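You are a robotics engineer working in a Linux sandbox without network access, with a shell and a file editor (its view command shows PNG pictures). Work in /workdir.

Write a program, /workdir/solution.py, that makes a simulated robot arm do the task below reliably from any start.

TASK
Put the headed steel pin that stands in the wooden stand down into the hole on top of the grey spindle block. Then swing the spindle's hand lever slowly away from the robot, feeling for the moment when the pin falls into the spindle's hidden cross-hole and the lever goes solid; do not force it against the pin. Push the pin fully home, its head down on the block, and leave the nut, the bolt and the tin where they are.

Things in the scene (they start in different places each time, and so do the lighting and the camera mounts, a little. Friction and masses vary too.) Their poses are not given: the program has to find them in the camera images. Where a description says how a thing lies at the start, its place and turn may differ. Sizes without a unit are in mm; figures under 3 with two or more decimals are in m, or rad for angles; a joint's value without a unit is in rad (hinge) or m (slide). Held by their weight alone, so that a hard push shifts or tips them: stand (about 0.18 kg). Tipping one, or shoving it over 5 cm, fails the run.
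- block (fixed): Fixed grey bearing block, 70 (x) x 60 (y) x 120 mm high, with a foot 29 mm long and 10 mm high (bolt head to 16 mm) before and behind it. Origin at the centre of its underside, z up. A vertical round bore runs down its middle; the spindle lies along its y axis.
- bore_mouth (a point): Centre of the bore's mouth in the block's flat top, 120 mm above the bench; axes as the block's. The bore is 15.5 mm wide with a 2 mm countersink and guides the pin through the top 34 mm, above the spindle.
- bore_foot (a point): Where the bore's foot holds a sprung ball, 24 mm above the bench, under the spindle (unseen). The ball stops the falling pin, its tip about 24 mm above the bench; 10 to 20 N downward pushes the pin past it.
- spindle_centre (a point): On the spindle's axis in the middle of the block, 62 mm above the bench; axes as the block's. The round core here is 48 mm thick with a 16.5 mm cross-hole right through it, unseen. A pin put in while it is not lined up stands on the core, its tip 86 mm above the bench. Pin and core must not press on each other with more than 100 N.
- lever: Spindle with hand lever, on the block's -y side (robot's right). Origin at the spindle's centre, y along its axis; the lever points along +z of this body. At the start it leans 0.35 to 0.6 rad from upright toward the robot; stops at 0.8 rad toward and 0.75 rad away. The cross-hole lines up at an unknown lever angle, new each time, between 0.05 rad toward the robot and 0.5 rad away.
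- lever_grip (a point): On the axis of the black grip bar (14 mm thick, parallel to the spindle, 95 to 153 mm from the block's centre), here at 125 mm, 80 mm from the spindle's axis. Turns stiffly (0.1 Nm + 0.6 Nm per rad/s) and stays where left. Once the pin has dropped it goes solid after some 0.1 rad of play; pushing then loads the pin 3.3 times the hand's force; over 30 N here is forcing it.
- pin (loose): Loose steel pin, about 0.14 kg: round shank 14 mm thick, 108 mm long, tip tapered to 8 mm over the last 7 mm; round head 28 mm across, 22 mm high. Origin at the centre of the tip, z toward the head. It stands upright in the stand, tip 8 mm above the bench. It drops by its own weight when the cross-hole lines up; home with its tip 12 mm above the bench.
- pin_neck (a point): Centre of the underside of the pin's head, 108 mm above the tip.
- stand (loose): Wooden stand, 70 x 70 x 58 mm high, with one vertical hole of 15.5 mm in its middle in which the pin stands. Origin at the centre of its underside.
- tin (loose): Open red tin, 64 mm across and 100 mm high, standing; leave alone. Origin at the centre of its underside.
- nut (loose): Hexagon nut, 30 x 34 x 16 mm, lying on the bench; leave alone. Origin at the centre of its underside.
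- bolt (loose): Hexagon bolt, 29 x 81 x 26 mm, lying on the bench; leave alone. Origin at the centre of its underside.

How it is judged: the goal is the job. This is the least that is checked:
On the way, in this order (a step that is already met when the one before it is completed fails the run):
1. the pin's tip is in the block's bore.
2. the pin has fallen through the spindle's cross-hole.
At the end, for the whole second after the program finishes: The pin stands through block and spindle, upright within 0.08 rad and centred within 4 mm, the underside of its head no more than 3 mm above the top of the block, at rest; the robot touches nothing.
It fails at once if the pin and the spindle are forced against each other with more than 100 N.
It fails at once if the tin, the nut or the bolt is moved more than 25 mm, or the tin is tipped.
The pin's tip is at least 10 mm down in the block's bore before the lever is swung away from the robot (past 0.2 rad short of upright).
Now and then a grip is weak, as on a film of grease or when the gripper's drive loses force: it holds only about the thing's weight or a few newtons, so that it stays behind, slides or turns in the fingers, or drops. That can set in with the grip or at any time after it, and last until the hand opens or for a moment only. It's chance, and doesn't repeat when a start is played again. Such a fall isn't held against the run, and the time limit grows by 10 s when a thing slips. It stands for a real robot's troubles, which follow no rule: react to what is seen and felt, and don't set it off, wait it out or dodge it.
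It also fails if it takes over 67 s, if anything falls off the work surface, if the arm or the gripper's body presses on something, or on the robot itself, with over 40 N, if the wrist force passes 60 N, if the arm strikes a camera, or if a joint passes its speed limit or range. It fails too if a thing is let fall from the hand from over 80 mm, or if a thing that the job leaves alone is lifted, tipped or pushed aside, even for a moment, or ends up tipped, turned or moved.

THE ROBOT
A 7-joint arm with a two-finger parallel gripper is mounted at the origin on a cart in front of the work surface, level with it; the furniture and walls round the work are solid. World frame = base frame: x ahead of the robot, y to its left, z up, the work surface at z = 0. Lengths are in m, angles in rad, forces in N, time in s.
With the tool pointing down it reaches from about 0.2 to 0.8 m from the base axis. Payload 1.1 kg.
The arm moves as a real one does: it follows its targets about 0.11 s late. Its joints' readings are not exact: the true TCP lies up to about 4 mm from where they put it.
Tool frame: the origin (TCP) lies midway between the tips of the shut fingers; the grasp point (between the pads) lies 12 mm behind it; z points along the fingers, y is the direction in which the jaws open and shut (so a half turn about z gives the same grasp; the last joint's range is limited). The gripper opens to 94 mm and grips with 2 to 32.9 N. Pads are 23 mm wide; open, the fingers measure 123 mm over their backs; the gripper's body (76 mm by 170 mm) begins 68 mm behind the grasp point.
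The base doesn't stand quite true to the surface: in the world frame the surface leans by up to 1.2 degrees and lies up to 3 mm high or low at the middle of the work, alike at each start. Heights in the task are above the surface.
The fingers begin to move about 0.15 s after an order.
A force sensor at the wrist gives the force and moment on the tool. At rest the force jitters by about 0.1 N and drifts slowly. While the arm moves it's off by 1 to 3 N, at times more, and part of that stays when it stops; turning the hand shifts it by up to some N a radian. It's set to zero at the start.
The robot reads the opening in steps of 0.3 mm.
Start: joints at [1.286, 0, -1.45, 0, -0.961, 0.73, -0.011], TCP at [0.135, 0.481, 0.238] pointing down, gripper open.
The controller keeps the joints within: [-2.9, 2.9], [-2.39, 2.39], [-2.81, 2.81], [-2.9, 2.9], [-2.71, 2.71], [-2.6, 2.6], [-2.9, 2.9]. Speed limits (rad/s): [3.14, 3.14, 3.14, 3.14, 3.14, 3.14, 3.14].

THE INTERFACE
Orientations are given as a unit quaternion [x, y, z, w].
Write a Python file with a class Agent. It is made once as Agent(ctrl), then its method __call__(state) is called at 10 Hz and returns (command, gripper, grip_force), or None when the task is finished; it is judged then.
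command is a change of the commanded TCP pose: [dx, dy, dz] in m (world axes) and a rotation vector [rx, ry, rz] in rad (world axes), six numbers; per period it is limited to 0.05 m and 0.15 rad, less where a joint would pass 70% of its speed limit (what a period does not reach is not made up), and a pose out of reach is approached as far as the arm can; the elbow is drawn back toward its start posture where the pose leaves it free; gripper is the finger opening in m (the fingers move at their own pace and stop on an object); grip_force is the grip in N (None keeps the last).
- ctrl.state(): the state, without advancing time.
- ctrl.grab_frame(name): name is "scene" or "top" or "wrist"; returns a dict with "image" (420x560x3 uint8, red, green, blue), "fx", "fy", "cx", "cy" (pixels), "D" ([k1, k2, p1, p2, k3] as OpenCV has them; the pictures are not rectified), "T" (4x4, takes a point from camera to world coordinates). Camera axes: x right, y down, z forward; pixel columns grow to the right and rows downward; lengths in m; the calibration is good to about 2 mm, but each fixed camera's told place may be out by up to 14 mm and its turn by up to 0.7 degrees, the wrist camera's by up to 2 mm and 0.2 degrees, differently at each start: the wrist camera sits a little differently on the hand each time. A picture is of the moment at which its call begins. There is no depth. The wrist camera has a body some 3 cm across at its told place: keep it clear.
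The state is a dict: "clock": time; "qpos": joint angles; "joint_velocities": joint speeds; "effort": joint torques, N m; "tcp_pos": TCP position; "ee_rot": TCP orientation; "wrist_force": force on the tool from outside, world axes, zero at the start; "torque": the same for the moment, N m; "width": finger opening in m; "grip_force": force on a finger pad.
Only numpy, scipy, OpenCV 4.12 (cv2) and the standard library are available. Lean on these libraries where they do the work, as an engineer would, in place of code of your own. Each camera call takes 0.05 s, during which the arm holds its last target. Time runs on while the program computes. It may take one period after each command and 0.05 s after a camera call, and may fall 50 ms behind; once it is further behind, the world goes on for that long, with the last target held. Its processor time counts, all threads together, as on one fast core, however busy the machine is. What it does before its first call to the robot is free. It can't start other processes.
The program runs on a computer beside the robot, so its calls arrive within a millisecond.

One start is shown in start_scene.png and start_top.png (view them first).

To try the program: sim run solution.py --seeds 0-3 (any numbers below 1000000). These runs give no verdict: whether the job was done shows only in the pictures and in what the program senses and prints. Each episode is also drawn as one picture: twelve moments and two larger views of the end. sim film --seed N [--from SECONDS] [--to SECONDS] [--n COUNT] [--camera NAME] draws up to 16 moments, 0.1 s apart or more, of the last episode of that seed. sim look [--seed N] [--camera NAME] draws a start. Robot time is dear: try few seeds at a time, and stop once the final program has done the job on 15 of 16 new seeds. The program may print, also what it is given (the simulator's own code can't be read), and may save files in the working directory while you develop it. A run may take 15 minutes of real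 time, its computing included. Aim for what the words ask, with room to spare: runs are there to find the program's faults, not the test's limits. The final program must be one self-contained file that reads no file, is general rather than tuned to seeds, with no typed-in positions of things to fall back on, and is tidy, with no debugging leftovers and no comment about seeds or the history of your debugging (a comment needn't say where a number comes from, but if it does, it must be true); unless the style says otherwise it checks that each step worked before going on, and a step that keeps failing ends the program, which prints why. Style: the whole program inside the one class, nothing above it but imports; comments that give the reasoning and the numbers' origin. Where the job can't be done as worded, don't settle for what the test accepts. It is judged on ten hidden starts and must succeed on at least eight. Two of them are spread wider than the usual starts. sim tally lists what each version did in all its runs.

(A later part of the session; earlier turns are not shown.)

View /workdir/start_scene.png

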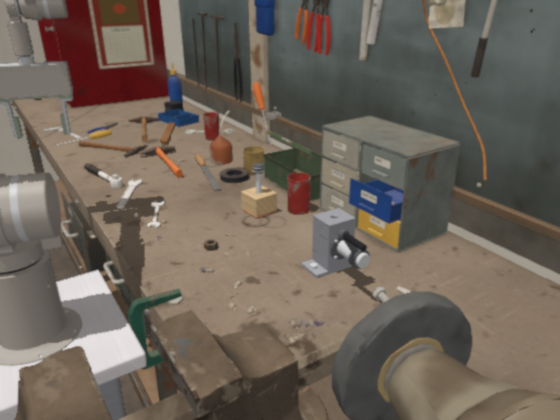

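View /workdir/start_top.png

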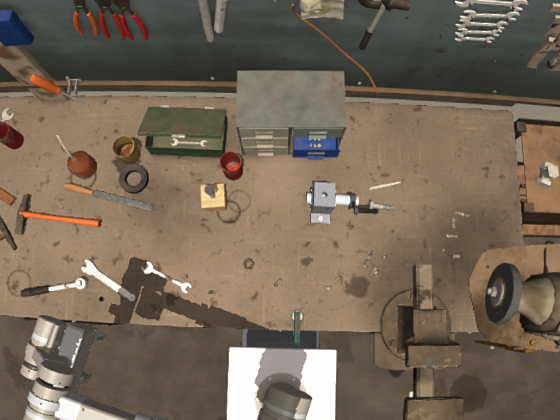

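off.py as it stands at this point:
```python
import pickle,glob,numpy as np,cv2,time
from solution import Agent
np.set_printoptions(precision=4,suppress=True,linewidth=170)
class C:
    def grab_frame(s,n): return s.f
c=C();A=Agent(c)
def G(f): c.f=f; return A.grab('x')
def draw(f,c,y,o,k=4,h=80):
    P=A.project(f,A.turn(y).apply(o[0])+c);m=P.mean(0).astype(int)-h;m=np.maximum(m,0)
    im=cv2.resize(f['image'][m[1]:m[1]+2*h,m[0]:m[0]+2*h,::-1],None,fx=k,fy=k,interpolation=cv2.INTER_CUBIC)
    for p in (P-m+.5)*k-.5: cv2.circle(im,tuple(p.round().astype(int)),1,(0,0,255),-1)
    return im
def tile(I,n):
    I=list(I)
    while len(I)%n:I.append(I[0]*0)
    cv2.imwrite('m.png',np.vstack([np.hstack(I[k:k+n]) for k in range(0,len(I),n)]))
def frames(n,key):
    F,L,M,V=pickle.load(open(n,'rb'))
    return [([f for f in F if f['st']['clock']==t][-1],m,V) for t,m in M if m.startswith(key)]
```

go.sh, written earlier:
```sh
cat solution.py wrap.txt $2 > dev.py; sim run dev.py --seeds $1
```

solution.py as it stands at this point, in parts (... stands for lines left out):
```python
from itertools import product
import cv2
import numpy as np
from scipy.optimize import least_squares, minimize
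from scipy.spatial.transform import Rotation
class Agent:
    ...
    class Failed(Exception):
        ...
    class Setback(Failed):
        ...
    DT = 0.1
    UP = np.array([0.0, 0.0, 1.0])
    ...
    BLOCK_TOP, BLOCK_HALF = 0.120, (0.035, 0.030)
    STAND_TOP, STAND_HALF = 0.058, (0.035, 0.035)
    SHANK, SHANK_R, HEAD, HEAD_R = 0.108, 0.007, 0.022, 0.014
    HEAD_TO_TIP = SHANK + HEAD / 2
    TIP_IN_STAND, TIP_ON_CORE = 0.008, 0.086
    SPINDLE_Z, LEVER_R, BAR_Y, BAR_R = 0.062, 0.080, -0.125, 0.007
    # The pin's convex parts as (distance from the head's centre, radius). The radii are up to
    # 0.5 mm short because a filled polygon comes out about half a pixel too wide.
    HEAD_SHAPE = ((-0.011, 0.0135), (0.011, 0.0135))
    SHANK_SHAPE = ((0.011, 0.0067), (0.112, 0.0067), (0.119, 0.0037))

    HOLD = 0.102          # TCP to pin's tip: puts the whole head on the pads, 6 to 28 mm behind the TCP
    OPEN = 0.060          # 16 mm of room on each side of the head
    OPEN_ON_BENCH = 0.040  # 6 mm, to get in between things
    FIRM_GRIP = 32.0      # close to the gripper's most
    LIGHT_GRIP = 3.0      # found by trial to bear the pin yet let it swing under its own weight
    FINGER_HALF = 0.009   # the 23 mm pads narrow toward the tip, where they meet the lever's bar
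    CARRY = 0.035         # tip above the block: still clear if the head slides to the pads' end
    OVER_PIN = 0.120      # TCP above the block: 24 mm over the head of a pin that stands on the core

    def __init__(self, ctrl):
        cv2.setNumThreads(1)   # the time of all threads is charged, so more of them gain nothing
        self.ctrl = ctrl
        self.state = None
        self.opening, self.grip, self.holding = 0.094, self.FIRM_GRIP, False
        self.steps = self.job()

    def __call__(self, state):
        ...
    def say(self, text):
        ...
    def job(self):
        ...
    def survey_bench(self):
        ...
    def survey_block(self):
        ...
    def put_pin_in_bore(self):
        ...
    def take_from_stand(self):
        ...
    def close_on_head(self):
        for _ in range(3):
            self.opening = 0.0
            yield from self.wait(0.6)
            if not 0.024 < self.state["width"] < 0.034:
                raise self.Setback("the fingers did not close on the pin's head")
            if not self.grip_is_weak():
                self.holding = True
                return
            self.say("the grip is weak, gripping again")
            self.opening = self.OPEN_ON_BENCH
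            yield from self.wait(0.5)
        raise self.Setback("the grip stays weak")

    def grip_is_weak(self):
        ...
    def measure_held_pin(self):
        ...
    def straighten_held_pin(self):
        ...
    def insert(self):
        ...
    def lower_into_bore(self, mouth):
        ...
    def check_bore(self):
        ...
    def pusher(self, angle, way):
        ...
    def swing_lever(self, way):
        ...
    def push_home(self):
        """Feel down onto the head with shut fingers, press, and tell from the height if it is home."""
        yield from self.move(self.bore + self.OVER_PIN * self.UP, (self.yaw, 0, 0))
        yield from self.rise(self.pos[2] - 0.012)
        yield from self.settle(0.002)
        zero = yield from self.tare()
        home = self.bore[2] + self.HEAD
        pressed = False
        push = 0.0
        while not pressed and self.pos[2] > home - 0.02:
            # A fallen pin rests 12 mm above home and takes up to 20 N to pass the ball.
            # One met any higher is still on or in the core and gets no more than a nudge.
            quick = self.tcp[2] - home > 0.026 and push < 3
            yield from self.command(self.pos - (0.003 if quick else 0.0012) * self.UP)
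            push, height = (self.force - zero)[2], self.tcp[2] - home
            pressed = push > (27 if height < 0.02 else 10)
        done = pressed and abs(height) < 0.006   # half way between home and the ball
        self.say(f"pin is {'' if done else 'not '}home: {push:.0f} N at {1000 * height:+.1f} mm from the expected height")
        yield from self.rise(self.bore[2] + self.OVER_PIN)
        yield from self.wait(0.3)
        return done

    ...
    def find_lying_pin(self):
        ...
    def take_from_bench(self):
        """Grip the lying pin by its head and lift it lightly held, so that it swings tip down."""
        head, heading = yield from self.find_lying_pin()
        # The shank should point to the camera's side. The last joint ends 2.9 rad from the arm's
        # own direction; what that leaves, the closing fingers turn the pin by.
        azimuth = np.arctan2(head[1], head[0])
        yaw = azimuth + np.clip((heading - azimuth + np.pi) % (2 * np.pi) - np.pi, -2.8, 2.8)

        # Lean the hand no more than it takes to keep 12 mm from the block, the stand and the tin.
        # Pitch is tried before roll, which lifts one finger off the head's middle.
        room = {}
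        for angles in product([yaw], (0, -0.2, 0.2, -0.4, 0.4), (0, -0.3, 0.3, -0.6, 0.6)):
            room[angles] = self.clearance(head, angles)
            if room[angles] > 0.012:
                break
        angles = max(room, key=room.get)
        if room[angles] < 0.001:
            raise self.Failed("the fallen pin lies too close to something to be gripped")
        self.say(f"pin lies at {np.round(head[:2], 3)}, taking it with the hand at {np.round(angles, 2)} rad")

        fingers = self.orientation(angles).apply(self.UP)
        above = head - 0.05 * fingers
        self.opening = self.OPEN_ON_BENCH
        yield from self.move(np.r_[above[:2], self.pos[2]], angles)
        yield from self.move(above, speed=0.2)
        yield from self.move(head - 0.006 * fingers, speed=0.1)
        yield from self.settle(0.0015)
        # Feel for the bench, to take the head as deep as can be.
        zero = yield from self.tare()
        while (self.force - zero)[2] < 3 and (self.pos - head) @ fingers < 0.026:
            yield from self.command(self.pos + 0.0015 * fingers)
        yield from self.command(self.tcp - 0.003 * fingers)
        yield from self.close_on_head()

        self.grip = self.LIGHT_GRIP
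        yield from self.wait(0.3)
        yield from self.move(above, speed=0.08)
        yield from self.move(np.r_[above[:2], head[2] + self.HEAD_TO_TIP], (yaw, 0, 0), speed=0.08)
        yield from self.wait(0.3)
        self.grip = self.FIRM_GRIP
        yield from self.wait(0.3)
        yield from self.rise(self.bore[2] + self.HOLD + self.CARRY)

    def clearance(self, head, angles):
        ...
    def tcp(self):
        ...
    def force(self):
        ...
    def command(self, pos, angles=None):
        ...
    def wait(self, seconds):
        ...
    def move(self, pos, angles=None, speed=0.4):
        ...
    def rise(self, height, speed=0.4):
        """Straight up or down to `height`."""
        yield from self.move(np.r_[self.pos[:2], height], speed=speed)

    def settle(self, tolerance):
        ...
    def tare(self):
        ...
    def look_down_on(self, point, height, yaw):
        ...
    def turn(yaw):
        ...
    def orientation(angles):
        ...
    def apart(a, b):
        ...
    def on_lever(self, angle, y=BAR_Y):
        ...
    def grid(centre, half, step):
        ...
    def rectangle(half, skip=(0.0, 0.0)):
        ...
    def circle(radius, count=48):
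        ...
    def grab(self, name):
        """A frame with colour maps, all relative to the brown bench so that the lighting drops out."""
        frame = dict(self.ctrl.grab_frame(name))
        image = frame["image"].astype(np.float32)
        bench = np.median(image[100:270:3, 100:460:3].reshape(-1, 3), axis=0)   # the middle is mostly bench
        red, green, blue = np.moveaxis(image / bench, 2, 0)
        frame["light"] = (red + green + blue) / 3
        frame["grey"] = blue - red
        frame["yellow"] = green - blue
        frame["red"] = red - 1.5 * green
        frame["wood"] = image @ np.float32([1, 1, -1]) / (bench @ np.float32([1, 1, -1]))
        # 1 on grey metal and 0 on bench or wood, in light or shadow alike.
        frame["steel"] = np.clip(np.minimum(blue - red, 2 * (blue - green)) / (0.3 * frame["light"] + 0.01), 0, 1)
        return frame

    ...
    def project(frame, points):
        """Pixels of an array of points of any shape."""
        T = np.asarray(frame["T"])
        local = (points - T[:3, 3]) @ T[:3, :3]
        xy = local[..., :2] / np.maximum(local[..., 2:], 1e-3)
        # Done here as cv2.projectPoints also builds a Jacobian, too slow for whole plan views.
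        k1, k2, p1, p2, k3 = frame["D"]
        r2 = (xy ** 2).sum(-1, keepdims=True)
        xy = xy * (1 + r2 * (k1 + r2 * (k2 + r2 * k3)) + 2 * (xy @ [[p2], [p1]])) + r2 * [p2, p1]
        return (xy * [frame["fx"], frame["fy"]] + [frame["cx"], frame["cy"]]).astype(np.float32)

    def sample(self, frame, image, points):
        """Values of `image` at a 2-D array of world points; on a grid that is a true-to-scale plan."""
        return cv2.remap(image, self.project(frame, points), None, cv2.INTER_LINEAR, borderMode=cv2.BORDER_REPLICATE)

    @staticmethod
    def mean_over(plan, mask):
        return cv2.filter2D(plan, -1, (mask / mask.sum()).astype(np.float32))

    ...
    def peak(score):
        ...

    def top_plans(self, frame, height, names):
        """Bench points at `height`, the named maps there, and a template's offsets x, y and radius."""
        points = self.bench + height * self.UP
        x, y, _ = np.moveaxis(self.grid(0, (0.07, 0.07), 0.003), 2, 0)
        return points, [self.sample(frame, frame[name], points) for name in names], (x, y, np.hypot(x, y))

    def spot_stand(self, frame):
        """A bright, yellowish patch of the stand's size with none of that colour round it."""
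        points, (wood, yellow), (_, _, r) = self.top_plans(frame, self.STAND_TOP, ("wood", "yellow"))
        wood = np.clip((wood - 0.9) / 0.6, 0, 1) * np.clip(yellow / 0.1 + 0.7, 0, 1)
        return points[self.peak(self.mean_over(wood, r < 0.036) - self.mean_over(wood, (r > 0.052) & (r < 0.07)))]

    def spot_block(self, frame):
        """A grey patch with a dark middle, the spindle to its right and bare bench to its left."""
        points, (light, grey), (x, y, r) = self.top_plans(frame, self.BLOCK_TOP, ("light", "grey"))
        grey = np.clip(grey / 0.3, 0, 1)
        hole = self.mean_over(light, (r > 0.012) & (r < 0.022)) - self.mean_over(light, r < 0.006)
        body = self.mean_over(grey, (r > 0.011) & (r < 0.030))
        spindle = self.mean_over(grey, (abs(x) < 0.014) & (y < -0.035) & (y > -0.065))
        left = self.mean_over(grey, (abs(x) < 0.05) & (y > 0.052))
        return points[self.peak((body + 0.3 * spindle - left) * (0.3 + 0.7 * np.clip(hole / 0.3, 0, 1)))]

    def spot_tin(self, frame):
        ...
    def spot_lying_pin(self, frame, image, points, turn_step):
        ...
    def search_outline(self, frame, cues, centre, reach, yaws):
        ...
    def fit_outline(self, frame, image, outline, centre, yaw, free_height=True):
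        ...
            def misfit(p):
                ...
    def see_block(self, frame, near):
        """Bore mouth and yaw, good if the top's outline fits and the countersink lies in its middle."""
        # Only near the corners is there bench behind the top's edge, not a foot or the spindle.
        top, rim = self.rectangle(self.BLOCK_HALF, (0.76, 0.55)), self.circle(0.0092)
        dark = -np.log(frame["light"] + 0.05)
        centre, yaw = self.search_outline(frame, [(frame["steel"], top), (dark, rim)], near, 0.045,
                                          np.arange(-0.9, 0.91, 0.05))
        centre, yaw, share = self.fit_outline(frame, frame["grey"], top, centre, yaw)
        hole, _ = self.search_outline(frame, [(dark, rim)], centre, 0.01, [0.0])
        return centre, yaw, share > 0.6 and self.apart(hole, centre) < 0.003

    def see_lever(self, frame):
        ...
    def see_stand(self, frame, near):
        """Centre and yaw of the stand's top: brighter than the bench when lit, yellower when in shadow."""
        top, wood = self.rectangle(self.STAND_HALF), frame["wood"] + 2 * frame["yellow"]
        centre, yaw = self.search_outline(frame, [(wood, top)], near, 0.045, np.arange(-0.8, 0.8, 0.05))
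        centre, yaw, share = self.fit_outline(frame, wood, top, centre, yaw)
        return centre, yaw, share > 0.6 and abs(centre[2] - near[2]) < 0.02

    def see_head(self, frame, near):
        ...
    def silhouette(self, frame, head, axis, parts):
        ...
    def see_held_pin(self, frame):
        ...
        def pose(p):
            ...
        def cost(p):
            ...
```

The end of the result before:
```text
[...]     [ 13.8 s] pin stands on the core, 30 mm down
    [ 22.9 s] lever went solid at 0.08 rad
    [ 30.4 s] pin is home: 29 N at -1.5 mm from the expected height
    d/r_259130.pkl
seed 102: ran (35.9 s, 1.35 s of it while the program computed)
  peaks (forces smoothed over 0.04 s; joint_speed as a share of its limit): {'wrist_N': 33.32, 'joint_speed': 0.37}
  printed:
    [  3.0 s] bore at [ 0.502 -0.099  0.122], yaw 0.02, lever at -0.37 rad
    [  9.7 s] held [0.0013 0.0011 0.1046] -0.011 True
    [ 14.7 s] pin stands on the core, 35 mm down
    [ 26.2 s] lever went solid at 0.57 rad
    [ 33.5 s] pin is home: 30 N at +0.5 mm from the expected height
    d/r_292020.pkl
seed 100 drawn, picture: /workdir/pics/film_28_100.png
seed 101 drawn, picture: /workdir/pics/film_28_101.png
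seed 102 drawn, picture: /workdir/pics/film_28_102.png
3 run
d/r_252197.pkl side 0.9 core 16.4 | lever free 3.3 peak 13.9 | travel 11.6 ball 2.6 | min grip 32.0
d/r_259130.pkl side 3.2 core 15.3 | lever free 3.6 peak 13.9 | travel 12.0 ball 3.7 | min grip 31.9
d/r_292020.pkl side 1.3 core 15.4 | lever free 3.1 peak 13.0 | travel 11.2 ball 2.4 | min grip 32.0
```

```bash
cd /workdir; sed -i 's/OPEN_ON_BENCH = 0.040  # 6 mm, to get in between things/NARROW = 0.040        # 6 mm on each side, to get in between things/; s/OPEN_ON_BENCH/NARROW/g; s/self\.rise(/self.to_height(/g; s/def rise(/def to_height(/' solution.py
python3 - <<'E'
s=open('solution.py').read()
s=s.replace('''        self.say(f"pin is {'' if done else 'not '}home: {push:.0f} N at {1000 * height:+.1f} mm from the expected height")''','''        self.say(f"pin is {'' if done else 'not '}home: {push:.0f} N at {1000 * height:+.1f} mm from home height")''')
s=s.replace('''        self.steps = self.job()
''','''        self.pos = self.rot = self.angles = None   # the commanded pose; angles are (yaw, roll, pitch)
        self.steps = self.job()
''')
s=s.replace('''        """Straight up or down to `height`."""
''','')
open('solution.py','w').write(s)
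import cv2,numpy as np,time
P=np.random.rand(60000,3)+[0,0,1];t=time.time();cv2.projectPoints(P,np.zeros(3),np.zeros(3),np.eye(3),np.zeros(5));print('projectPoints',time.time()-t)
from solution import Agent
t=time.time();Agent.project(dict(T=np.eye(4),D=np.zeros(5),fx=1,fy=1,cx=0,cy=0),P);print('own',time.time()-t)
E
awk 'length>120' solution.py; sed -n 1,345p solution.py
```

```text
projectPoints 0.02344655990600586
own 0.007257938385009766
from itertools import product

import cv2
import numpy as np
from scipy.optimize import least_squares, minimize
from scipy.spatial.transform import Rotation


class Agent:
    """Puts the pin into the block's bore, swings the lever until it goes solid and pushes the pin home.

    The top camera says roughly where things are (its told pose may be out by some 30 mm on the
    bench). The wrist camera then measures block, stand and held pin, so that its own mounting
    error largely cancels between them. Every contact is ended by force, not by position.

    The job is one generator, which yields one motion command per control period.
    """

    class Failed(Exception):
        """The job cannot be finished; the text says why."""

    class Setback(Failed):
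        """A step went wrong in a way that finding and taking the pin anew may mend."""

    DT = 0.1
    UP = np.array([0.0, 0.0, 1.0])

    # Sizes from the task description; heights are above the bench.
    BLOCK_TOP, BLOCK_HALF = 0.120, (0.035, 0.030)
    STAND_TOP, STAND_HALF = 0.058, (0.035, 0.035)
    SHANK, SHANK_R, HEAD, HEAD_R = 0.108, 0.007, 0.022, 0.014
    HEAD_TO_TIP = SHANK + HEAD / 2
    TIP_IN_STAND, TIP_ON_CORE = 0.008, 0.086
    SPINDLE_Z, LEVER_R, BAR_Y, BAR_R = 0.062, 0.080, -0.125, 0.007

    # The pin's convex parts as (distance from the head's centre, radius). The radii are up to
    # 0.5 mm short because a filled polygon comes out about half a pixel too wide.
    HEAD_SHAPE = ((-0.011, 0.0135), (0.011, 0.0135))
    SHANK_SHAPE = ((0.011, 0.0067), (0.112, 0.0067), (0.119, 0.0037))

    HOLD = 0.102          # TCP to pin's tip: puts the whole head on the pads, 6 to 28 mm behind the TCP
    OPEN = 0.060          # 16 mm of room on each side of the head
    NARROW = 0.040        # 6 mm on each side, to get in between things
    FIRM_GRIP = 32.0      # close to the gripper's most
    LIGHT_GRIP = 3.0      # found by trial to bear the pin yet let it swing under its own weight
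    FINGER_HALF = 0.009   # the 23 mm pads narrow toward the tip, where they meet the lever's bar
    CARRY = 0.035         # tip above the block: still clear if the head slides to the pads' end
    OVER_PIN = 0.120      # TCP above the block: 24 mm over the head of a pin that stands on the core

    def __init__(self, ctrl):
        cv2.setNumThreads(1)   # the time of all threads is charged, so more of them gain nothing
        self.ctrl = ctrl
        self.state = None
        self.opening, self.grip, self.holding = 0.094, self.FIRM_GRIP, False
        self.pos = self.rot = self.angles = None   # the commanded pose; angles are (yaw, roll, pitch)
        self.steps = self.job()

    def __call__(self, state):
        self.state = state
        try:
            return next(self.steps), self.opening, self.grip
        except StopIteration:
            return None
        except self.Failed as why:
            self.say(f"giving up: {why}")
            return None

    def say(self, text):
        print(f"[{self.state['clock']:5.1f} s] {text}")

    # ------------------------------------------------------------------------------- the job

    def job(self):
        self.survey_bench()
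        yield from self.survey_block()
        yield from self.put_pin_in_bore()
        # A pin that missed the cross-hole, or is pinched half way, gets another chance on a swing back.
        for way in (1, -1, 1):
            yield from self.swing_lever(way)
            if (yield from self.push_home()):
                return
        raise self.Failed("the pin does not go home")

    def survey_bench(self):
        """Take up the start pose as the commanded one and find things roughly in the top camera."""
        self.pos, self.rot = self.tcp, Rotation.from_quat(self.state["ee_rot"])
        camera_side = self.rot.apply([-1.0, 0, 0])
        self.angles = np.array([np.arctan2(camera_side[1], camera_side[0]), 0, 0])
        self.start_pose = self.pos, self.angles
        hand = np.eye(4)
        hand[:3, :3], hand[:3, 3] = self.rot.as_matrix(), self.pos
        self.camera_on_hand = np.linalg.inv(hand) @ self.ctrl.grab_frame("wrist")["T"]

        # All of the bench within the arm's reach, at the top camera's 3 mm a pixel.
        self.bench = self.grid([0.49, 0.06, 0], (0.28, 0.48), 0.003)
        self.first_view = self.grab("top")
        self.stand = self.spot_stand(self.first_view)
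        self.bore = self.spot_block(self.first_view)
        self.tin = self.spot_tin(self.first_view)

    def survey_block(self):
        """Measure bore, yaw and lever from straight above, where no side face blurs the top's outline."""
        rough = self.bore
        for height in (0.20, 0.20, 0.22, 0.24):
            frame = yield from self.look_down_on(self.bore, height, 0.0)
            centre, self.yaw, good = self.see_block(frame, self.bore)
            if good and self.apart(centre, self.bore) < 0.015:
                break
            self.bore = np.r_[centre[:2], self.BLOCK_TOP]
        else:
            raise self.Failed("the block's top and bore cannot be made out")
        self.bore = centre
        self.ahead = self.turn(self.yaw).apply([1.0, 0, 0])
        self.lever = self.see_lever(frame)
        # What the top camera got wrong about the block, it also got wrong about the rest.
        self.top_error = centre - rough
        self.stand, self.tin = self.stand + self.top_error, self.tin + self.top_error
        self.say(f"bore at {np.round(self.bore, 3)}, yaw {self.yaw:.2f}, lever at {self.lever:.2f} rad")

    def put_pin_in_bore(self):
        take = self.take_from_stand
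        for _ in range(5):
            try:
                yield from take()
                yield from self.insert()
                return
            except self.Setback as why:
                self.say(str(why))
            lost_at = self.tcp
            self.holding, self.opening, self.grip = False, self.OPEN, self.FIRM_GRIP
            yield from self.wait(0.3)
            yield from self.to_height(max(self.pos[2], self.bore[2] + self.OVER_PIN))
            # A pin that slips over one of the holes most likely falls into it.
            if self.apart(lost_at, self.bore) < 0.04 and (yield from self.check_bore()):
                return
            take = self.take_from_stand if self.apart(lost_at, self.stand) < 0.04 else self.take_from_bench
        raise self.Failed("five tries did not get the pin into the bore")

    def take_from_stand(self):
        # From straight above, the head shows against the wood, and its height hardly affects its place.
        for height in (0.19, 0.19, 0.21, 0.23):
            frame = yield from self.look_down_on(self.stand, height, self.yaw)
            centre, self.stand_yaw, good = self.see_stand(frame, self.stand)
            if good and self.apart(centre, self.stand) < 0.008:
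                break
            self.stand = np.r_[centre[:2], self.stand[2]]
        else:
            raise self.Failed("the stand cannot be made out")
        self.stand = centre
        tip_z = centre[2] - self.STAND_TOP + self.TIP_IN_STAND
        head = self.see_head(frame, np.r_[centre[:2], tip_z + self.SHANK + self.HEAD])
        if head is None:
            self.say("the stand is empty")
            return (yield from self.take_from_bench())

        self.opening = self.OPEN
        yield from self.move(head + 0.015 * self.UP)
        yield from self.to_height(tip_z + self.HOLD)
        yield from self.settle(0.001)
        yield from self.close_on_head()
        for step in self.to_height(self.bore[2] + self.HOLD + self.CARRY, speed=0.2):
            yield step
            if self.grip_is_weak() and self.tcp[2] < centre[2] + self.HOLD:
                # The tip is still in the stand, so the pin can be set down safely for a new grip.
                yield from self.to_height(tip_z + self.HOLD + 0.005, speed=0.2)
                yield from self.wait(0.2)
                raise self.Setback("the grip went weak while lifting")

    def close_on_head(self):
        for _ in range(3):
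            self.opening = 0.0
            yield from self.wait(0.6)
            if not 0.024 < self.state["width"] < 0.034:
                raise self.Setback("the fingers did not close on the pin's head")
            if not self.grip_is_weak():
                self.holding = True
                return
            self.say("the grip is weak, gripping again")
            self.opening = self.NARROW
            yield from self.wait(0.5)
        raise self.Setback("the grip stays weak")

    def grip_is_weak(self):
        return self.state["grip_force"] < self.grip / 2

    def measure_held_pin(self):
        """The tip in the tool frame and the pin's tilt in the fingers.

        Steel does not show against the block or other grey things, so if it cannot be seen from
        where the hand is, spots beside the block are tried.
        """
        offsets = ((-0.04, 0.09), (-0.09, 0.06), (-0.07, 0.14), (-0.14, 0.0))
        spots = [self.bore + self.turn(self.yaw).apply([x, y, self.HOLD + self.CARRY]) for x, y in offsets]
        if self.apart(self.pos, self.bore) > 0.08:
            spots.insert(0, self.pos)
        for spot in spots:
            yield from self.move(spot, (self.yaw, 0, 0))
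            tip, tilt, good = self.see_held_pin(self.grab("wrist"))
            if good:
                return tip, tilt
        raise self.Failed("the pin cannot be made out in the fingers")

    def straighten_held_pin(self):
        """Measure the held pin, first letting gravity turn it if it sits askew by over 0.25 rad.

        Friction stops a lightly held pin short of plumb, by an amount that varies, so the hand is
        pitched toward the pin's line, each time further by half of the tilt that is left.
        """
        lean = 0.0
        for _ in range(5):
            tip, tilt = yield from self.measure_held_pin()
            if abs(tilt) < 0.25:
                return tip, tilt
            lean = np.clip((lean if lean * tilt > 0 else 0.0) + tilt / 2, -0.5, 0.8)
            self.grip = self.LIGHT_GRIP
            yield from self.wait(0.3)
            yield from self.move(self.pos, (self.yaw, 0, -lean))
            yield from self.wait(0.2)
            self.grip = self.FIRM_GRIP
            yield from self.wait(0.2)
        raise self.Failed("the pin stays askew in the fingers")

    def insert(self):
        reach = None
        for _ in range(3):
            tip, tilt = yield from self.straighten_held_pin()
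            if reach is not None:
                # One camera cannot tell where along its line of sight the tip is, but the last touch can.
                eye = self.camera_on_hand[:3, 3]
                tip = eye + (tip - eye) * (reach - eye[2]) / (tip[2] - eye[2])
            # What tilt is left is taken out by pitching the hand.
            angles = (self.yaw, 0, tilt)
            mouth = self.bore - self.orientation(angles).apply(tip)
            yield from self.move(np.r_[mouth[:2], self.pos[2]], angles)
            yield from self.settle(0.003)
            depth = yield from self.lower_into_bore(mouth)
            # A tip that missed is stopped on top, one in the bore 34 mm lower. However the head sits on
            # the pads, the tip reaches at most 128 mm beyond the TCP, so under 94 mm it is in the bore.
            if depth > 0.008 and mouth[2] - depth - self.bore[2] < 0.094:
                break
            self.say("the pin did not reach the core")
            reach = tip[2] - depth if abs(depth) < 0.025 else None
            yield from self.to_height(self.bore[2] + self.HOLD + self.CARRY)
        else:
            raise self.Failed("the pin does not enter the bore")
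        self.say(f"pin stands on the core, {1000 * depth:.0f} mm down")
        self.holding, self.opening = False, self.OPEN
        yield from self.wait(0.5)
        yield from self.to_height(self.bore[2] + self.OVER_PIN)
        if not (yield from self.check_bore()):
            raise self.Setback("the pin is not in the bore after letting go")

    def lower_into_bore(self, mouth):
        """Go down at 25 mm/s, yielding sideways; returns the depth at which the pin came to rest."""
        zero = yield from self.tare()
        rest = -np.inf
        # Even a pin held 6 mm deeper than meant meets the core 10 mm above this floor.
        while self.pos[2] > self.bore[2] + 0.052:
            push = self.force - zero
            solid = push[2] > 6
            # A weak grip never feels solid: the pin slides in it from where its 1.4 N came off the hand.
            if solid or push[2] < 1:
                rest = mouth[2] - self.tcp[2]
            if solid:
                break
            # The arm measured 3.7 N/mm, so 0.15 mm/N removes about half the side load each period.
            give = 0.00015 * np.sign(push[:2]) * np.clip(abs(push[:2]) - 1, 0, 5)
            yield from self.command(self.pos + np.r_[give, -0.0025])
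        yield from self.command(np.r_[self.pos[:2], self.tcp[2] + 0.001])
        # With nothing felt at all, the pin hangs in the air and must not be let go.
        return rest if push[2] >= 1 else -np.inf

    def check_bore(self):
        """Is a pin standing in the bore? From over the lever its head shows against the bench."""
        spot = np.r_[self.pusher(self.lever - 0.15, 1)[:2], self.bore[2] + self.OVER_PIN]
        yield from self.move(spot, (self.yaw, 0, 0))
        yield from self.wait(0.2)
        frame = self.grab("wrist")
        head = self.bore + (self.TIP_ON_CORE + self.HEAD_TO_TIP - self.BLOCK_TOP) * self.UP
        # Measured: about 0.1 on bare bench, 0.65 and more on the head.
        return cv2.mean(frame["steel"], self.silhouette(frame, head, -self.UP, [self.HEAD_SHAPE]))[0] > 0.4

    def pusher(self, angle, way):
        """TCP at which the shut fingers' edge meets the bar, the tips 12 mm below its axis."""
        return self.on_lever(angle) - way * (self.BAR_R + self.FINGER_HALF) * self.ahead - 0.012 * self.UP

    def swing_lever(self, way):
        """Push the bar along its arc, away from the robot for way = 1, until it goes solid."""
        angle = self.lever - way * 0.15   # begin 12 mm short of the bar
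        start = self.pusher(angle, way)
        self.opening = 0.0
        # Leaning back, and not yawed outward, keeps the gripper's body off the furniture behind the block.
        yield from self.move(np.r_[start[:2], self.pos[2]], (min(self.yaw, 0.0), 0, -0.2))
        yield from self.move(start)
        yield from self.settle(0.002)
        zero = yield from self.tare()
        # At 0.15 rad/s the pin has ample time to fall, and the free lever takes (0.1 + 0.6 * 0.15) Nm
        # / 0.08 m = 2.4 N, up to about 5 N as measured with the bar rubbing on the fingers. 10 N stands
        # well clear of that and of the 30 N that would be forcing it.
        # The ends lie beyond the cross-hole's range (-0.05 to 0.5 rad) and its 0.1 rad of play.
        end = 0.75 if way > 0 else 0.3
        solid = False
        while not solid and way * angle < end:
            angle += way * 0.15 * self.DT
            yield from self.command(self.pusher(angle, way))
            solid = way * (zero - self.force) @ self.ahead > 10
        reach = (self.tcp - self.bore) @ self.ahead + way * (self.BAR_R + self.FINGER_HALF)
        self.lever = np.arcsin(np.clip(reach / self.LEVER_R, -1, 1))
        self.say(f"lever {'went solid' if solid else 'is still free'} at {self.lever:.2f} rad")
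        yield from self.move(self.pos - way * 0.015 * self.ahead)
        yield from self.to_height(self.bore[2] + self.OVER_PIN)

    def push_home(self):
        """Feel down onto the head with shut fingers, press, and tell from the height if it is home."""
        yield from self.move(self.bore + self.OVER_PIN * self.UP, (self.yaw, 0, 0))
        yield from self.to_height(self.pos[2] - 0.012)
        yield from self.settle(0.002)
        zero = yield from self.tare()
        home = self.bore[2] + self.HEAD
        pressed = False
        push = 0.0
        while not pressed and self.pos[2] > home - 0.02:
            # A fallen pin rests 12 mm above home and takes up to 20 N to pass the ball.
            # One met any higher is still on or in the core and gets no more than a nudge.
            quick = self.tcp[2] - home > 0.026 and push < 3
            yield from self.command(self.pos - (0.003 if quick else 0.0012) * self.UP)
            push, height = (self.force - zero)[2], self.tcp[2] - home
            pressed = push > (27 if height < 0.02 else 10)
        done = pressed and abs(height) < 0.006   # half way between home and the ball
        self.say(f"pin is {'' if done else 'not '}home: {push:.0f} N at {1000 * height:+.1f} mm from home height")
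        yield from self.to_height(self.bore[2] + self.OVER_PIN)
        yield from self.wait(0.3)
        return done

    # ------------------------------------------------------------ a pin that fell on the bench

    def find_lying_pin(self):
        """Centre of the head and heading of the tip, once the pin has stopped rolling."""
        # With the arm back at its start, the pin is the only new grey thing in the top view.
        yield from self.to_height(max(self.pos[2], self.start_pose[0][2]))
        yield from self.move(*self.start_pose)
        yield from self.wait(0.3)
        frame = self.grab("top")
        new = np.maximum(frame["steel"] - cv2.dilate(self.first_view["steel"], np.ones((2, 2), np.uint8)), 0)
        score, head, heading = self.spot_lying_pin(frame, new, self.bench + 0.01 * self.UP, 0.15)
```

```bash
cd /workdir; python3 - <<'E'
s=open('solution.py').read()
a=s.index('        T = np.asarray(frame["T"])\n        local');b=s.index('    def sample(')
s=s[:a]+'''        view = np.linalg.inv(frame["T"])
        K = np.array([[frame["fx"], 0, frame["cx"]], [0, frame["fy"], frame["cy"]], [0, 0, 1]])
        pixels, _ = cv2.projectPoints(points.reshape(-1, 3), cv2.Rodrigues(view[:3, :3])[0], view[:3, 3], K,
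                                      np.asarray(frame["D"], float))
        return pixels.reshape(*points.shape[:-1], 2).astype(np.float32)

'''+s[b:]
a=s.index('            if self.grip_is_weak() and');b=s.index('                raise self.Setback("the grip went weak')
s=s[:a]+'''            if self.grip_is_weak():
                # The pin is still in or over its hole, so it goes back for a new grip. The 30 mm allow
                # for a head that has slid to the pads' end.
                yield from self.to_height(min(self.pos[2], centre[2] + self.HOLD + 0.03), speed=0.2)
                yield from self.lower_pin(tip_z + self.HOLD + 0.03)
'''+s[b:]
s=s.replace('''            depth = yield from self.lower_into_bore(mouth)
''','''            # Even a pin held 6 mm deeper than meant meets the core 10 mm above this floor.
            height = yield from self.lower_pin(self.bore[2] + 0.052)
            depth = mouth[2] - height
''').replace("mouth[2] - depth - self.bore[2] < 0.094","height - self.bore[2] < 0.094")
s=s.replace('''    def lower_into_bore(self, mouth):
        """Go down at 25 mm/s, yielding sideways; returns the depth at which the pin came to rest."""
        zero = yield from self.tare()
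        rest = -np.inf
        # Even a pin held 6 mm deeper than meant meets the core 10 mm above this floor.
        while self.pos[2] > self.bore[2] + 0.052:
''','''    def lower_pin(self, floor):
        """Go down at 25 mm/s, yielding sideways; returns the TCP's height when the pin came to rest."""
        zero = yield from self.tare()
        rest, push = np.inf, np.zeros(3)
        while self.pos[2] > floor:
''').replace("rest = mouth[2] - self.tcp[2]","rest = self.tcp[2]").replace('''        # With nothing felt at all, the pin hangs in the air and must not be let go.
        return rest if push[2] >= 1 else -np.inf''','''        # With nothing felt at all, the pin has not come to rest.
        return rest if push[2] >= 1 else np.inf''')
open('solution.py','w').write(s)
E
cat > weak2.txt <<'E'

Base2=Agent
class Agent(Base2):
    """grip falls to 5 N late in the first lift, until the hand opens"""
    phase=0
    def __call__(s,st):
        r=Base2.__call__(s,st)
        if r is None: return r
        if s.phase==0 and s.holding and st['tcp_pos'][2]>.17: s.phase=1
        if s.phase==1 and not s.holding: s.phase=2
        return (r[0],r[1],5.0) if s.phase==1 else r
E
sh go.sh 103 weak2.txt
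```

```text
seed 103: ran (10.44 s, 2.24 s of it while the program computed)
  peaks (forces smoothed over 0.04 s; joint_speed as a share of its limit): {'wrist_N': 0.76, 'joint_speed': 0.36}
  printed:
    [  4.3 s] bore at [ 0.543 -0.141  0.123], yaw -0.01, lever at -0.51 rad
    [  7.1 s] BAD stand (array([0.6541, 0.0617, 0.0531]), np.float64(-0.03794577571812126), np.False_)
    [  8.8 s] BAD stand (array([0.6239, 0.0566, 0.0525]), np.float64(-0.0006923211619611729), np.False_)
    [  8.8 s] giving up: the stand cannot be made out
    d/r_266631.pkl
seed 103 drawn, picture: /workdir/pics/film_29_103.png
1 run
```

```bash
cd /workdir; python3 - <<'E'
from off import *
F,L,M,V=pickle.load(open('d/r_266631.pkl','rb'))
A.bench=A.grid([0.49, 0.06, 0], (0.28, 0.48), 0.003);g=G(F[0]);print(A.spot_stand(g),np.median(g['image'][100:270,100:460].reshape(-1,3),0))
m=lambda a:np.dstack([np.clip(a,0,1)*255]*3).astype(np.uint8)
tile([g['image'][...,::-1],m((g['wood']-.9)/.6),m(g['yellow']/.4+.5),F[1]['image'][...,::-1],F[2]['image'][...,::-1],F[3]['image'][...,::-1]],3)
E
```

View /workdir/m.png

```text
[0.685 0.084 0.058] [173. 149. 125.]
```

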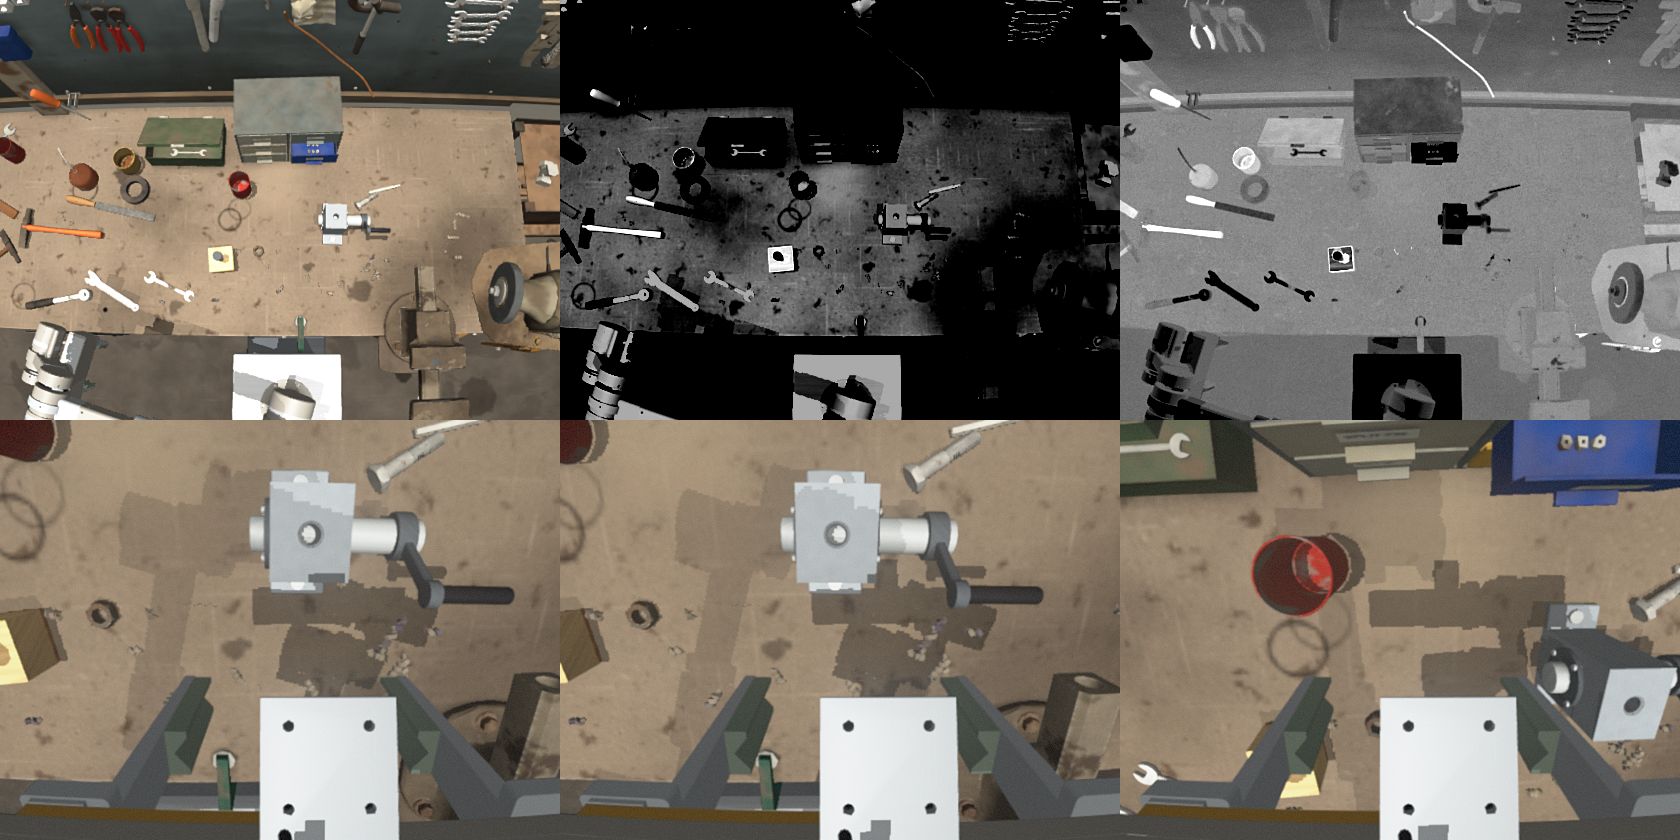

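```bash
cd /workdir; ls pics/look_* | wc -l; for s in $(seq 200 239); do sim look --seed $s --camera top >/dev/null; done; ls pics/look_* | wc -l
python3 - <<'E'
s=open('solution.py').read()
old=s[s.index('        frame["steel"] = np.clip('):s.index('        return frame\n')]
s=s.replace(old,old+'''        # Overexposed wood clips in red and green, which spoils its hue; unlike metal it stays short of blue.
        burnt = (image[..., 0] > 245) & (image[..., 1] > 230) & (image[..., 2] < 0.94 * image[..., 1])
        frame["steel"][burnt] = 0
        frame["yellow"][burnt] = np.maximum(frame["yellow"][burnt], 0.2)
''')
s=s.replace('''        wood = np.clip((wood - 0.9) / 0.6, 0, 1) * np.clip(yellow / 0.1 + 0.7, 0, 1)
''','''        wood = np.clip((wood - 0.8) / 0.4, 0, 1) * np.clip((yellow - 0.02) / 0.1, 0, 1)
''')
open('solution.py','w').write(s)
E
cat > margins.py <<'E'
from off import *
import solution
A.bench=A.grid([0.49, 0.06, 0], (0.28, 0.48), 0.003)
S=[];pk=A.peak
def peak(s): S.append(s);return pk(s)
A.peak=peak
def marg(fn,g):
    p=fn(g);s=S[-1].copy();i,j=pk(s);m=s.max();s[max(i-17,0):i+17,max(j-17,0):j+17]=0;return p,m,s.max()
F0=pickle.load(open('d/r_266631.pkl','rb'))[0][0]
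ims=[(n,cv2.imread(n)[...,::-1]) for n in sorted(glob.glob('pics/look_*')) if n not in('pics/look_7.png','pics/look_8.png')]+[(n,pickle.load(open(n,'rb'))[0][0]['image']) for n in glob.glob('d/r_*')]
I=[];R={}
for n,im in ims:
    for gain in (1,1.12,.7):
        g=G(dict(F0,image=np.clip(im*float(gain),0,255).astype(np.uint8)))
        a,b=marg(A.spot_stand,g),marg(A.spot_block,g)
        if gain==1:
            ref=a[0],b[0];I+=[draw(g,a[0],0,A.circle(.002,2),2,22),draw(g,b[0],0,A.circle(.002,2),2,22)]
        R.setdefault(gain,[]).append((a[1],a[2],a[2]/a[1],b[1],b[2],b[2]/b[1],A.apart(a[0],ref[0]),A.apart(b[0],ref[1])))
for k,v in R.items():
    v=np.array(v);print(k,len(v),'stand min %.2f runner-up max %.2f worst ratio %.2f'%(v[:,0].min(),v[:,1].max(),v[:,2].max()),'| block min %.2f runner-up max %.2f worst ratio %.2f'%(v[:,3].min(),v[:,4].max(),v[:,5].max()),'| shifts',v[:,6:].max(0))
tile(I,16)
E
python3 margins.py
```

View /workdir/m.png

```text
32
72
1 74 stand min 0.68 runner-up max 0.65 worst ratio 0.85 | block min 1.10 runner-up max 1.14 worst ratio 0.88 | shifts [0. 0.]
1.12 74 stand min 0.33 runner-up max 0.65 worst ratio 0.93 | block min 1.10 runner-up max 1.13 worst ratio 0.88 | shifts [0.4669 0.0042]
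0.7 74 stand min 0.31 runner-up max 0.66 worst ratio 0.97 | block min 1.11 runner-up max 1.14 worst ratio 0.88 | shifts [0.4669 0.0067]
```

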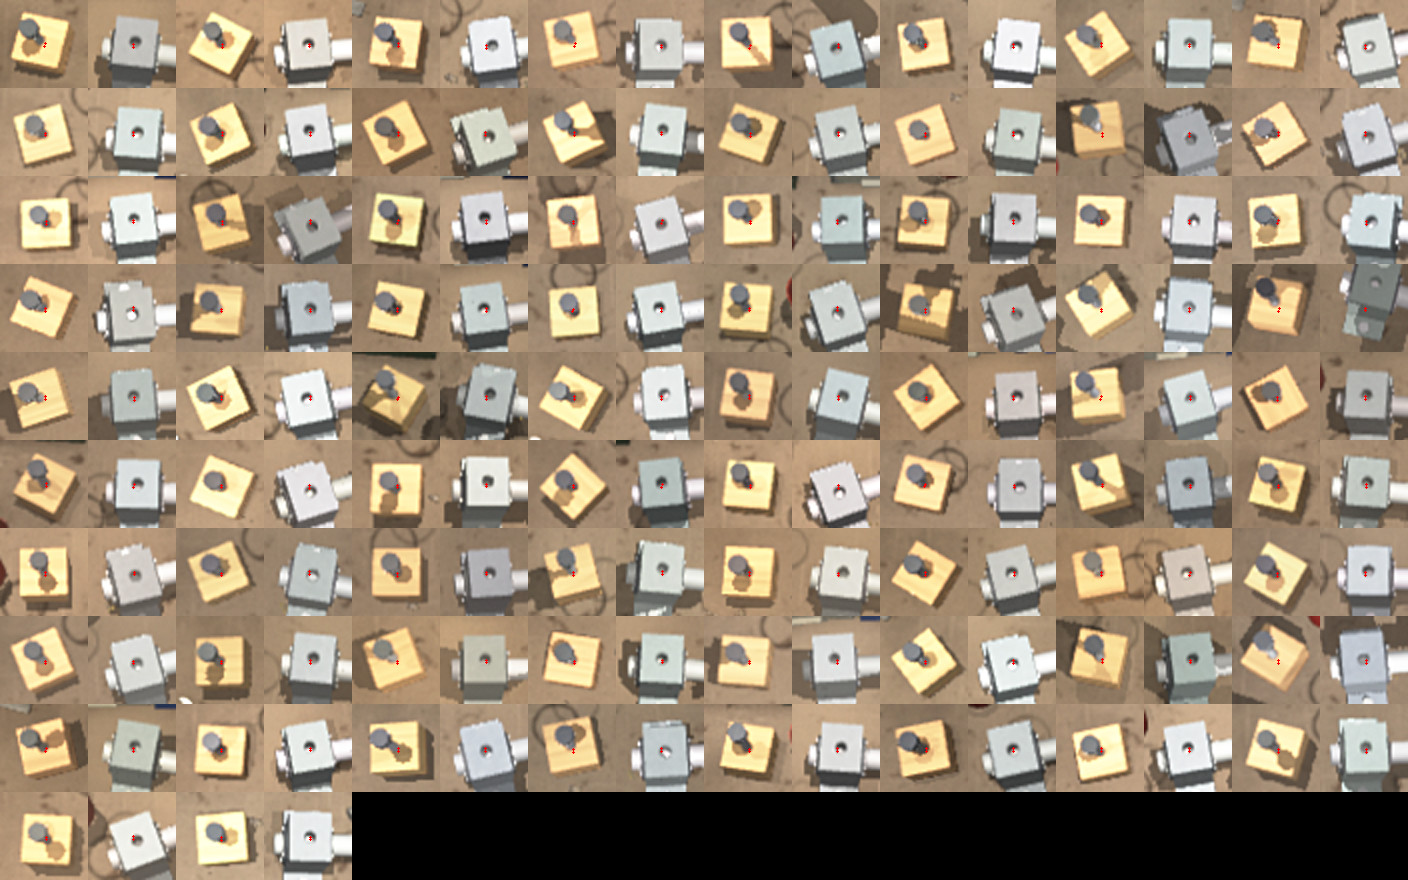

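```bash
cd /workdir; cat > riv.py <<'E'
exec(open('margins.py').read().split('I=[];R={}')[0])
rows={0:[],1:[]}
for n,im in ims:
    g=G(dict(F0,image=im.copy()))
    for k,(fn,z) in enumerate(((A.spot_stand,.058),(A.spot_block,.12))):
        p=fn(g);s=S[-1].copy();i,j=pk(s);m=s.max();s[max(i-10,0):i+10,max(j-10,0):j+10]=0;q=A.bench[pk(s)]+[0,0,z]
        rows[k].append((s.max()/m,n,m,p,q,g))
I=[]
for k in rows:
    for r in sorted(rows[k],key=lambda r:-r[0])[:6]:
        print(k,round(r[0],2),r[1],round(r[2],2),r[3],r[4]);I+=[draw(r[5],r[3],0,A.circle(.002,2),4,28),draw(r[5],r[4],0,A.circle(.002,2),4,28)]
I=[cv2.resize(i,(224,224)) for i in I]
tile(I,6)
E
python3 riv.py
```

View /workdir/m.png

```text
0 0.85 pics/look_14.png 0.77 [0.577 0.333 0.058] [0.769 0.54  0.058]
0 0.8 pics/look_3.png 0.75 [0.475 0.303 0.058] [0.769 0.531 0.058]
0 0.77 pics/look_33.png 0.75 [0.481 0.339 0.058] [0.766 0.54  0.058]
0 0.62 pics/look_72.png 0.78 [0.661 0.318 0.058] [0.769 0.54  0.058]
0 0.62 pics/look_67.png 0.83 [0.598 0.276 0.058] [0.733 0.54  0.058]
0 0.6 pics/look_22.png 0.79 [0.619 0.237 0.058] [0.742 0.54  0.058]
1 0.99 pics/look_42.png 1.15 [ 0.583 -0.015  0.12 ] [ 0.547 -0.015  0.12 ]
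1 0.94 pics/look_68.png 1.15 [0.646 0.042 0.12 ] [0.61  0.042 0.12 ]
1 0.92 pics/look_54.png 1.15 [0.502 0.021 0.12 ] [0.463 0.021 0.12 ]
1 0.9 pics/look_38.png 1.1 [ 0.502 -0.033  0.12 ] [ 0.541 -0.018  0.12 ]
1 0.89 pics/look_21.png 1.16 [0.592 0.033 0.12 ] [0.553 0.03  0.12 ]
1 0.88 pics/look_31.png 1.24 [ 0.454 -0.066  0.12 ] [ 0.433 -0.036  0.12 ]
```

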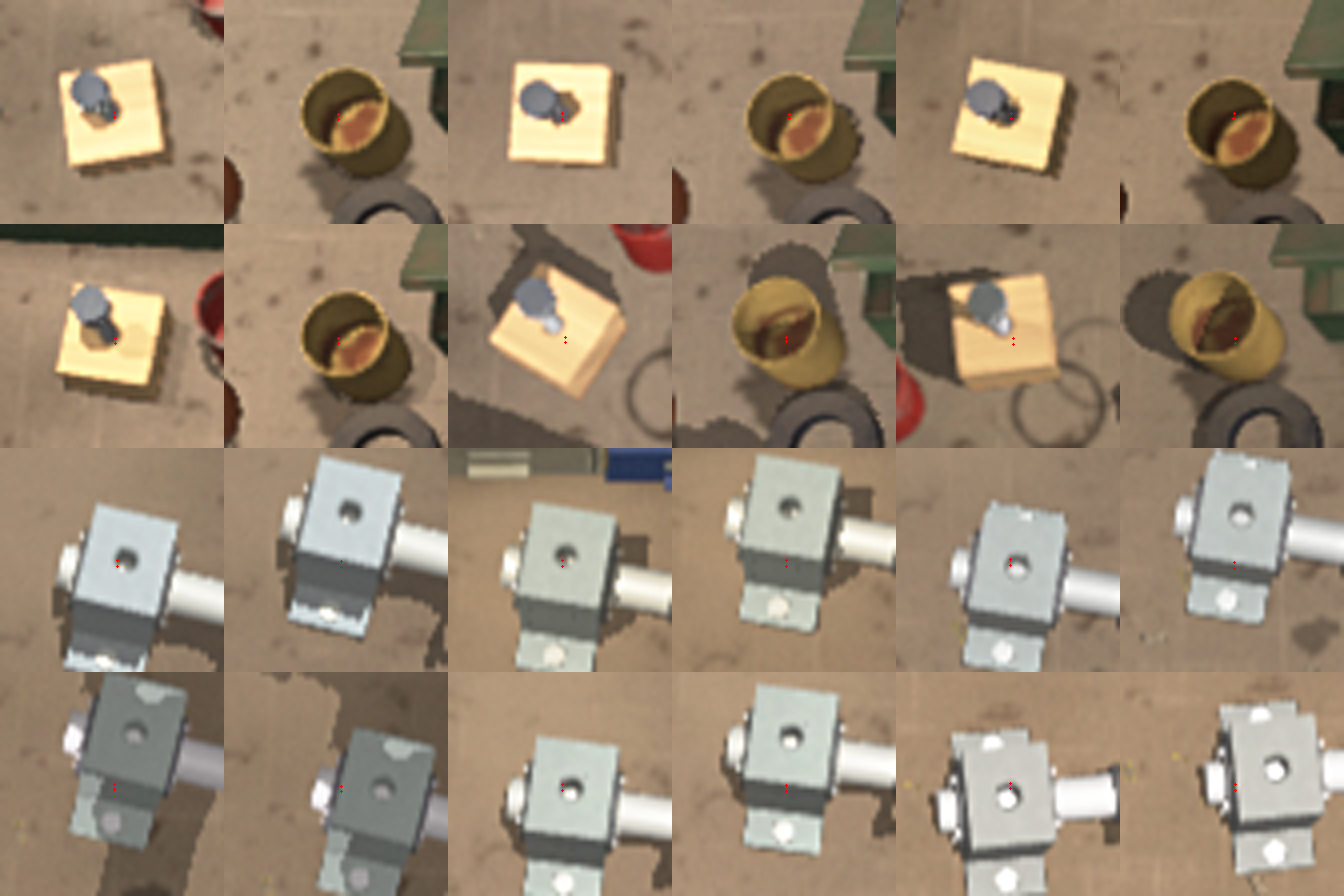

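```bash
cd /workdir; python3 - <<'E'
s=open('solution.py').read()
a=s.index('    def spot_stand');b=s.index('    def spot_block')
s=s[:a]+'''    def spot_stand(self, frame):
        """A bright yellow patch of the stand's size, with the pin's steel in it and no yellow round it."""
        points, (wood, yellow, steel), (_, _, r) = self.top_plans(frame, self.STAND_TOP, ("wood", "yellow", "steel"))
        wood = np.clip((wood - 0.8) / 0.4, 0, 1) * np.clip((yellow - 0.02) / 0.1, 0, 1)
        patch = self.mean_over(wood, r < 0.036) - self.mean_over(wood, (r > 0.052) & (r < 0.07))
        # The head covers 13% of this disc, wherever perspective puts it.
        pin = np.clip(self.mean_over(steel, r < 0.04) / 0.06, 0.3, 1)
        return points[self.peak(patch * pin)]

'''+s[b:]
s=s.replace("cv2.filter2D(plan, -1, (mask / mask.sum()).astype(np.float32))","cv2.filter2D(plan, -1, (mask / mask.sum()).astype(np.float32), borderType=cv2.BORDER_CONSTANT)")
s=s.replace('''        rough = self.bore
''','').replace('''        # What the top camera got wrong about the block, it also got wrong about the rest.
        self.top_error = centre - rough
        self.stand, self.tin = self.stand + self.top_error, self.tin + self.top_error
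''','')
s=s.replace('''        self.tin = self.spot_tin(self.first_view)
''','''        self.top_error = None
''')
s=s.replace('''        # From straight above, the head shows against''','''        rough = self.stand
        # From straight above, the head shows against''')
s=s.replace('''        self.stand = centre
        tip_z''','''        self.stand = centre
        if self.top_error is None:
            # What the top camera got wrong about the stand, it also gets wrong about things near it.
            self.top_error = np.r_[(centre - rough)[:2], self.bore[2] - self.BLOCK_TOP]
        tip_z''')
s=s.replace('''        head, heading = yield from self.find_lying_pin()
''','''        head, heading = yield from self.find_lying_pin()
        self.tin = self.spot_tin(self.first_view) + self.top_error
''')
s=s.replace('''        centre, yaw = self.search_outline(frame, [(frame["steel"], top), (dark, rim)], near, 0.045,''','''        # The reach covers the top camera's error and its taking the block's side for the bore, 40 mm off.
        centre, yaw = self.search_outline(frame, [(frame["steel"], top), (dark, rim)], near, 0.075,''')
s=s.replace("[(wood, top)], near, 0.045,","[(wood, top)], near, 0.055,")
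s=s.replace("abs(centre[2] - near[2]) < 0.02\n","abs(centre[2] - near[2]) < 0.025\n")
open('solution.py','w').write(s)
E
python3 margins.py; python3 - <<'E'
from off import *
A.bench=A.grid([0.49, 0.06, 0], (0.28, 0.48), 0.003)
F,L=pickle.load(open(glob.glob('d/p1_*')[0],'rb'))
for i in (6,8,11):
    t=time.time();print('off-centre',F[i]['T'][:2,3]-[.626,.005],A.see_block(G(F[i]),np.array([.57,.03,.12])),round(time.time()-t,2))
A.camera_on_hand=np.array([[0.0002,0.9512,0.3086,-0.0835],[-1,0.0001,0.0001,0.0096],[0.0001,-0.3086,0.9512,-0.1528],[0,0,0,1]])
for n in sorted(glob.glob('d/r_*')):
    F,L,M,V=pickle.load(open(n,'rb'));t=G(F[0])
    if not frames(n,'head'): continue
    print(n,'top error by stand',(V['stand']-A.spot_stand(t))[:2],'by block',(V['bore']-A.spot_block(t))[:2])
    for gain in (1,1.3,1.5):
        g=lambda f:G(dict(f,image=np.clip(f['image']*float(gain),0,255).astype(np.uint8)))
        b=A.see_block(g(frames(n,'block')[-1][0]),V['bore']+[-.05,.02,0]);f=g(frames(n,'head')[0][0]);c=A.see_stand(f,V['stand']+[.03,.02,-.01]);h=A.see_head(f,c[0]+[0,0,.08]);p=A.see_held_pin(g(frames(n,'held')[0][0]))
        print('  ',gain,b[0]-V['bore'],b[2],c[0]-V['stand'],c[2],h is not None,p[0],p[2])
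E
```

```text
1 74 stand min 0.68 runner-up max 0.32 worst ratio 0.41 | block min 1.10 runner-up max 1.01 worst ratio 0.85 | shifts [0. 0.]
1.12 74 stand min 0.31 runner-up max 0.32 worst ratio 0.41 | block min 1.10 runner-up max 1.01 worst ratio 0.85 | shifts [0.0127 0.0042]
0.7 74 stand min 0.27 runner-up max 0.32 worst ratio 0.40 | block min 1.11 runner-up max 1.02 worst ratio 0.85 | shifts [0.0134 0.0067]
off-centre [ 0.0323 -0.0157] (array([0.6255, 0.005 , 0.1265]), np.float64(-0.1281742004144105), np.True_) 1.26
off-centre [0.072  0.0237] (array([0.6263, 0.0051, 0.1258]), np.float64(-0.12545272174130356), np.True_) 1.27
off-centre [ 0.0724 -0.0937] (array([0.626 , 0.0041, 0.1268]), np.float64(-0.12801967198728456), np.True_) 1.25
d/r_252197.pkl top error by stand [0.0008 0.0213] by block [0.0007 0.0168]
   1 [0. 0. 0.] True [ 0.  0. -0.] True True [-0.0001  0.0002  0.1058] True
   1.3 [0. 0. 0.] True [0.0001 0.0001 0.0014] True True [-0.      0.0002  0.1062] True
   1.5 [0.0001 0.     0.0007] True [0.0001 0.     0.0025] True True [-0.0001  0.0002  0.1061] True
d/r_259130.pkl top error by stand [-0.0022  0.0066] by block [-0.0006  0.0101]
   1 [-0.  0.  0.] True [-0.      0.     -0.0005] True True [0.0018 0.0006 0.1026] True
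   1.3 [ 0.     -0.      0.0003] True [ 0.0021 -0.0017 -0.0122] False False [0.0017 0.0006 0.1028] True
   1.5 [ 0.     -0.0001  0.0011] True [ 0.072  -0.0057 -0.0059] False False [-0.0447  0.0002  0.09  ] False
d/r_292020.pkl top error by stand [-0.0112 -0.0051] by block [-0.0117 -0.0056]
   1 [-0.  0. -0.] True [ 0. -0. -0.] True True [0.0015 0.0012 0.1044] True
   1.3 [-0.  0. -0.] True [0.     0.     0.0018] True True [0.0017 0.0012 0.1044] True
   1.5 [0.0001 0.     0.0005] True [0.     0.0001 0.0031] True True [0.0017 0.0012 0.1044] True
```

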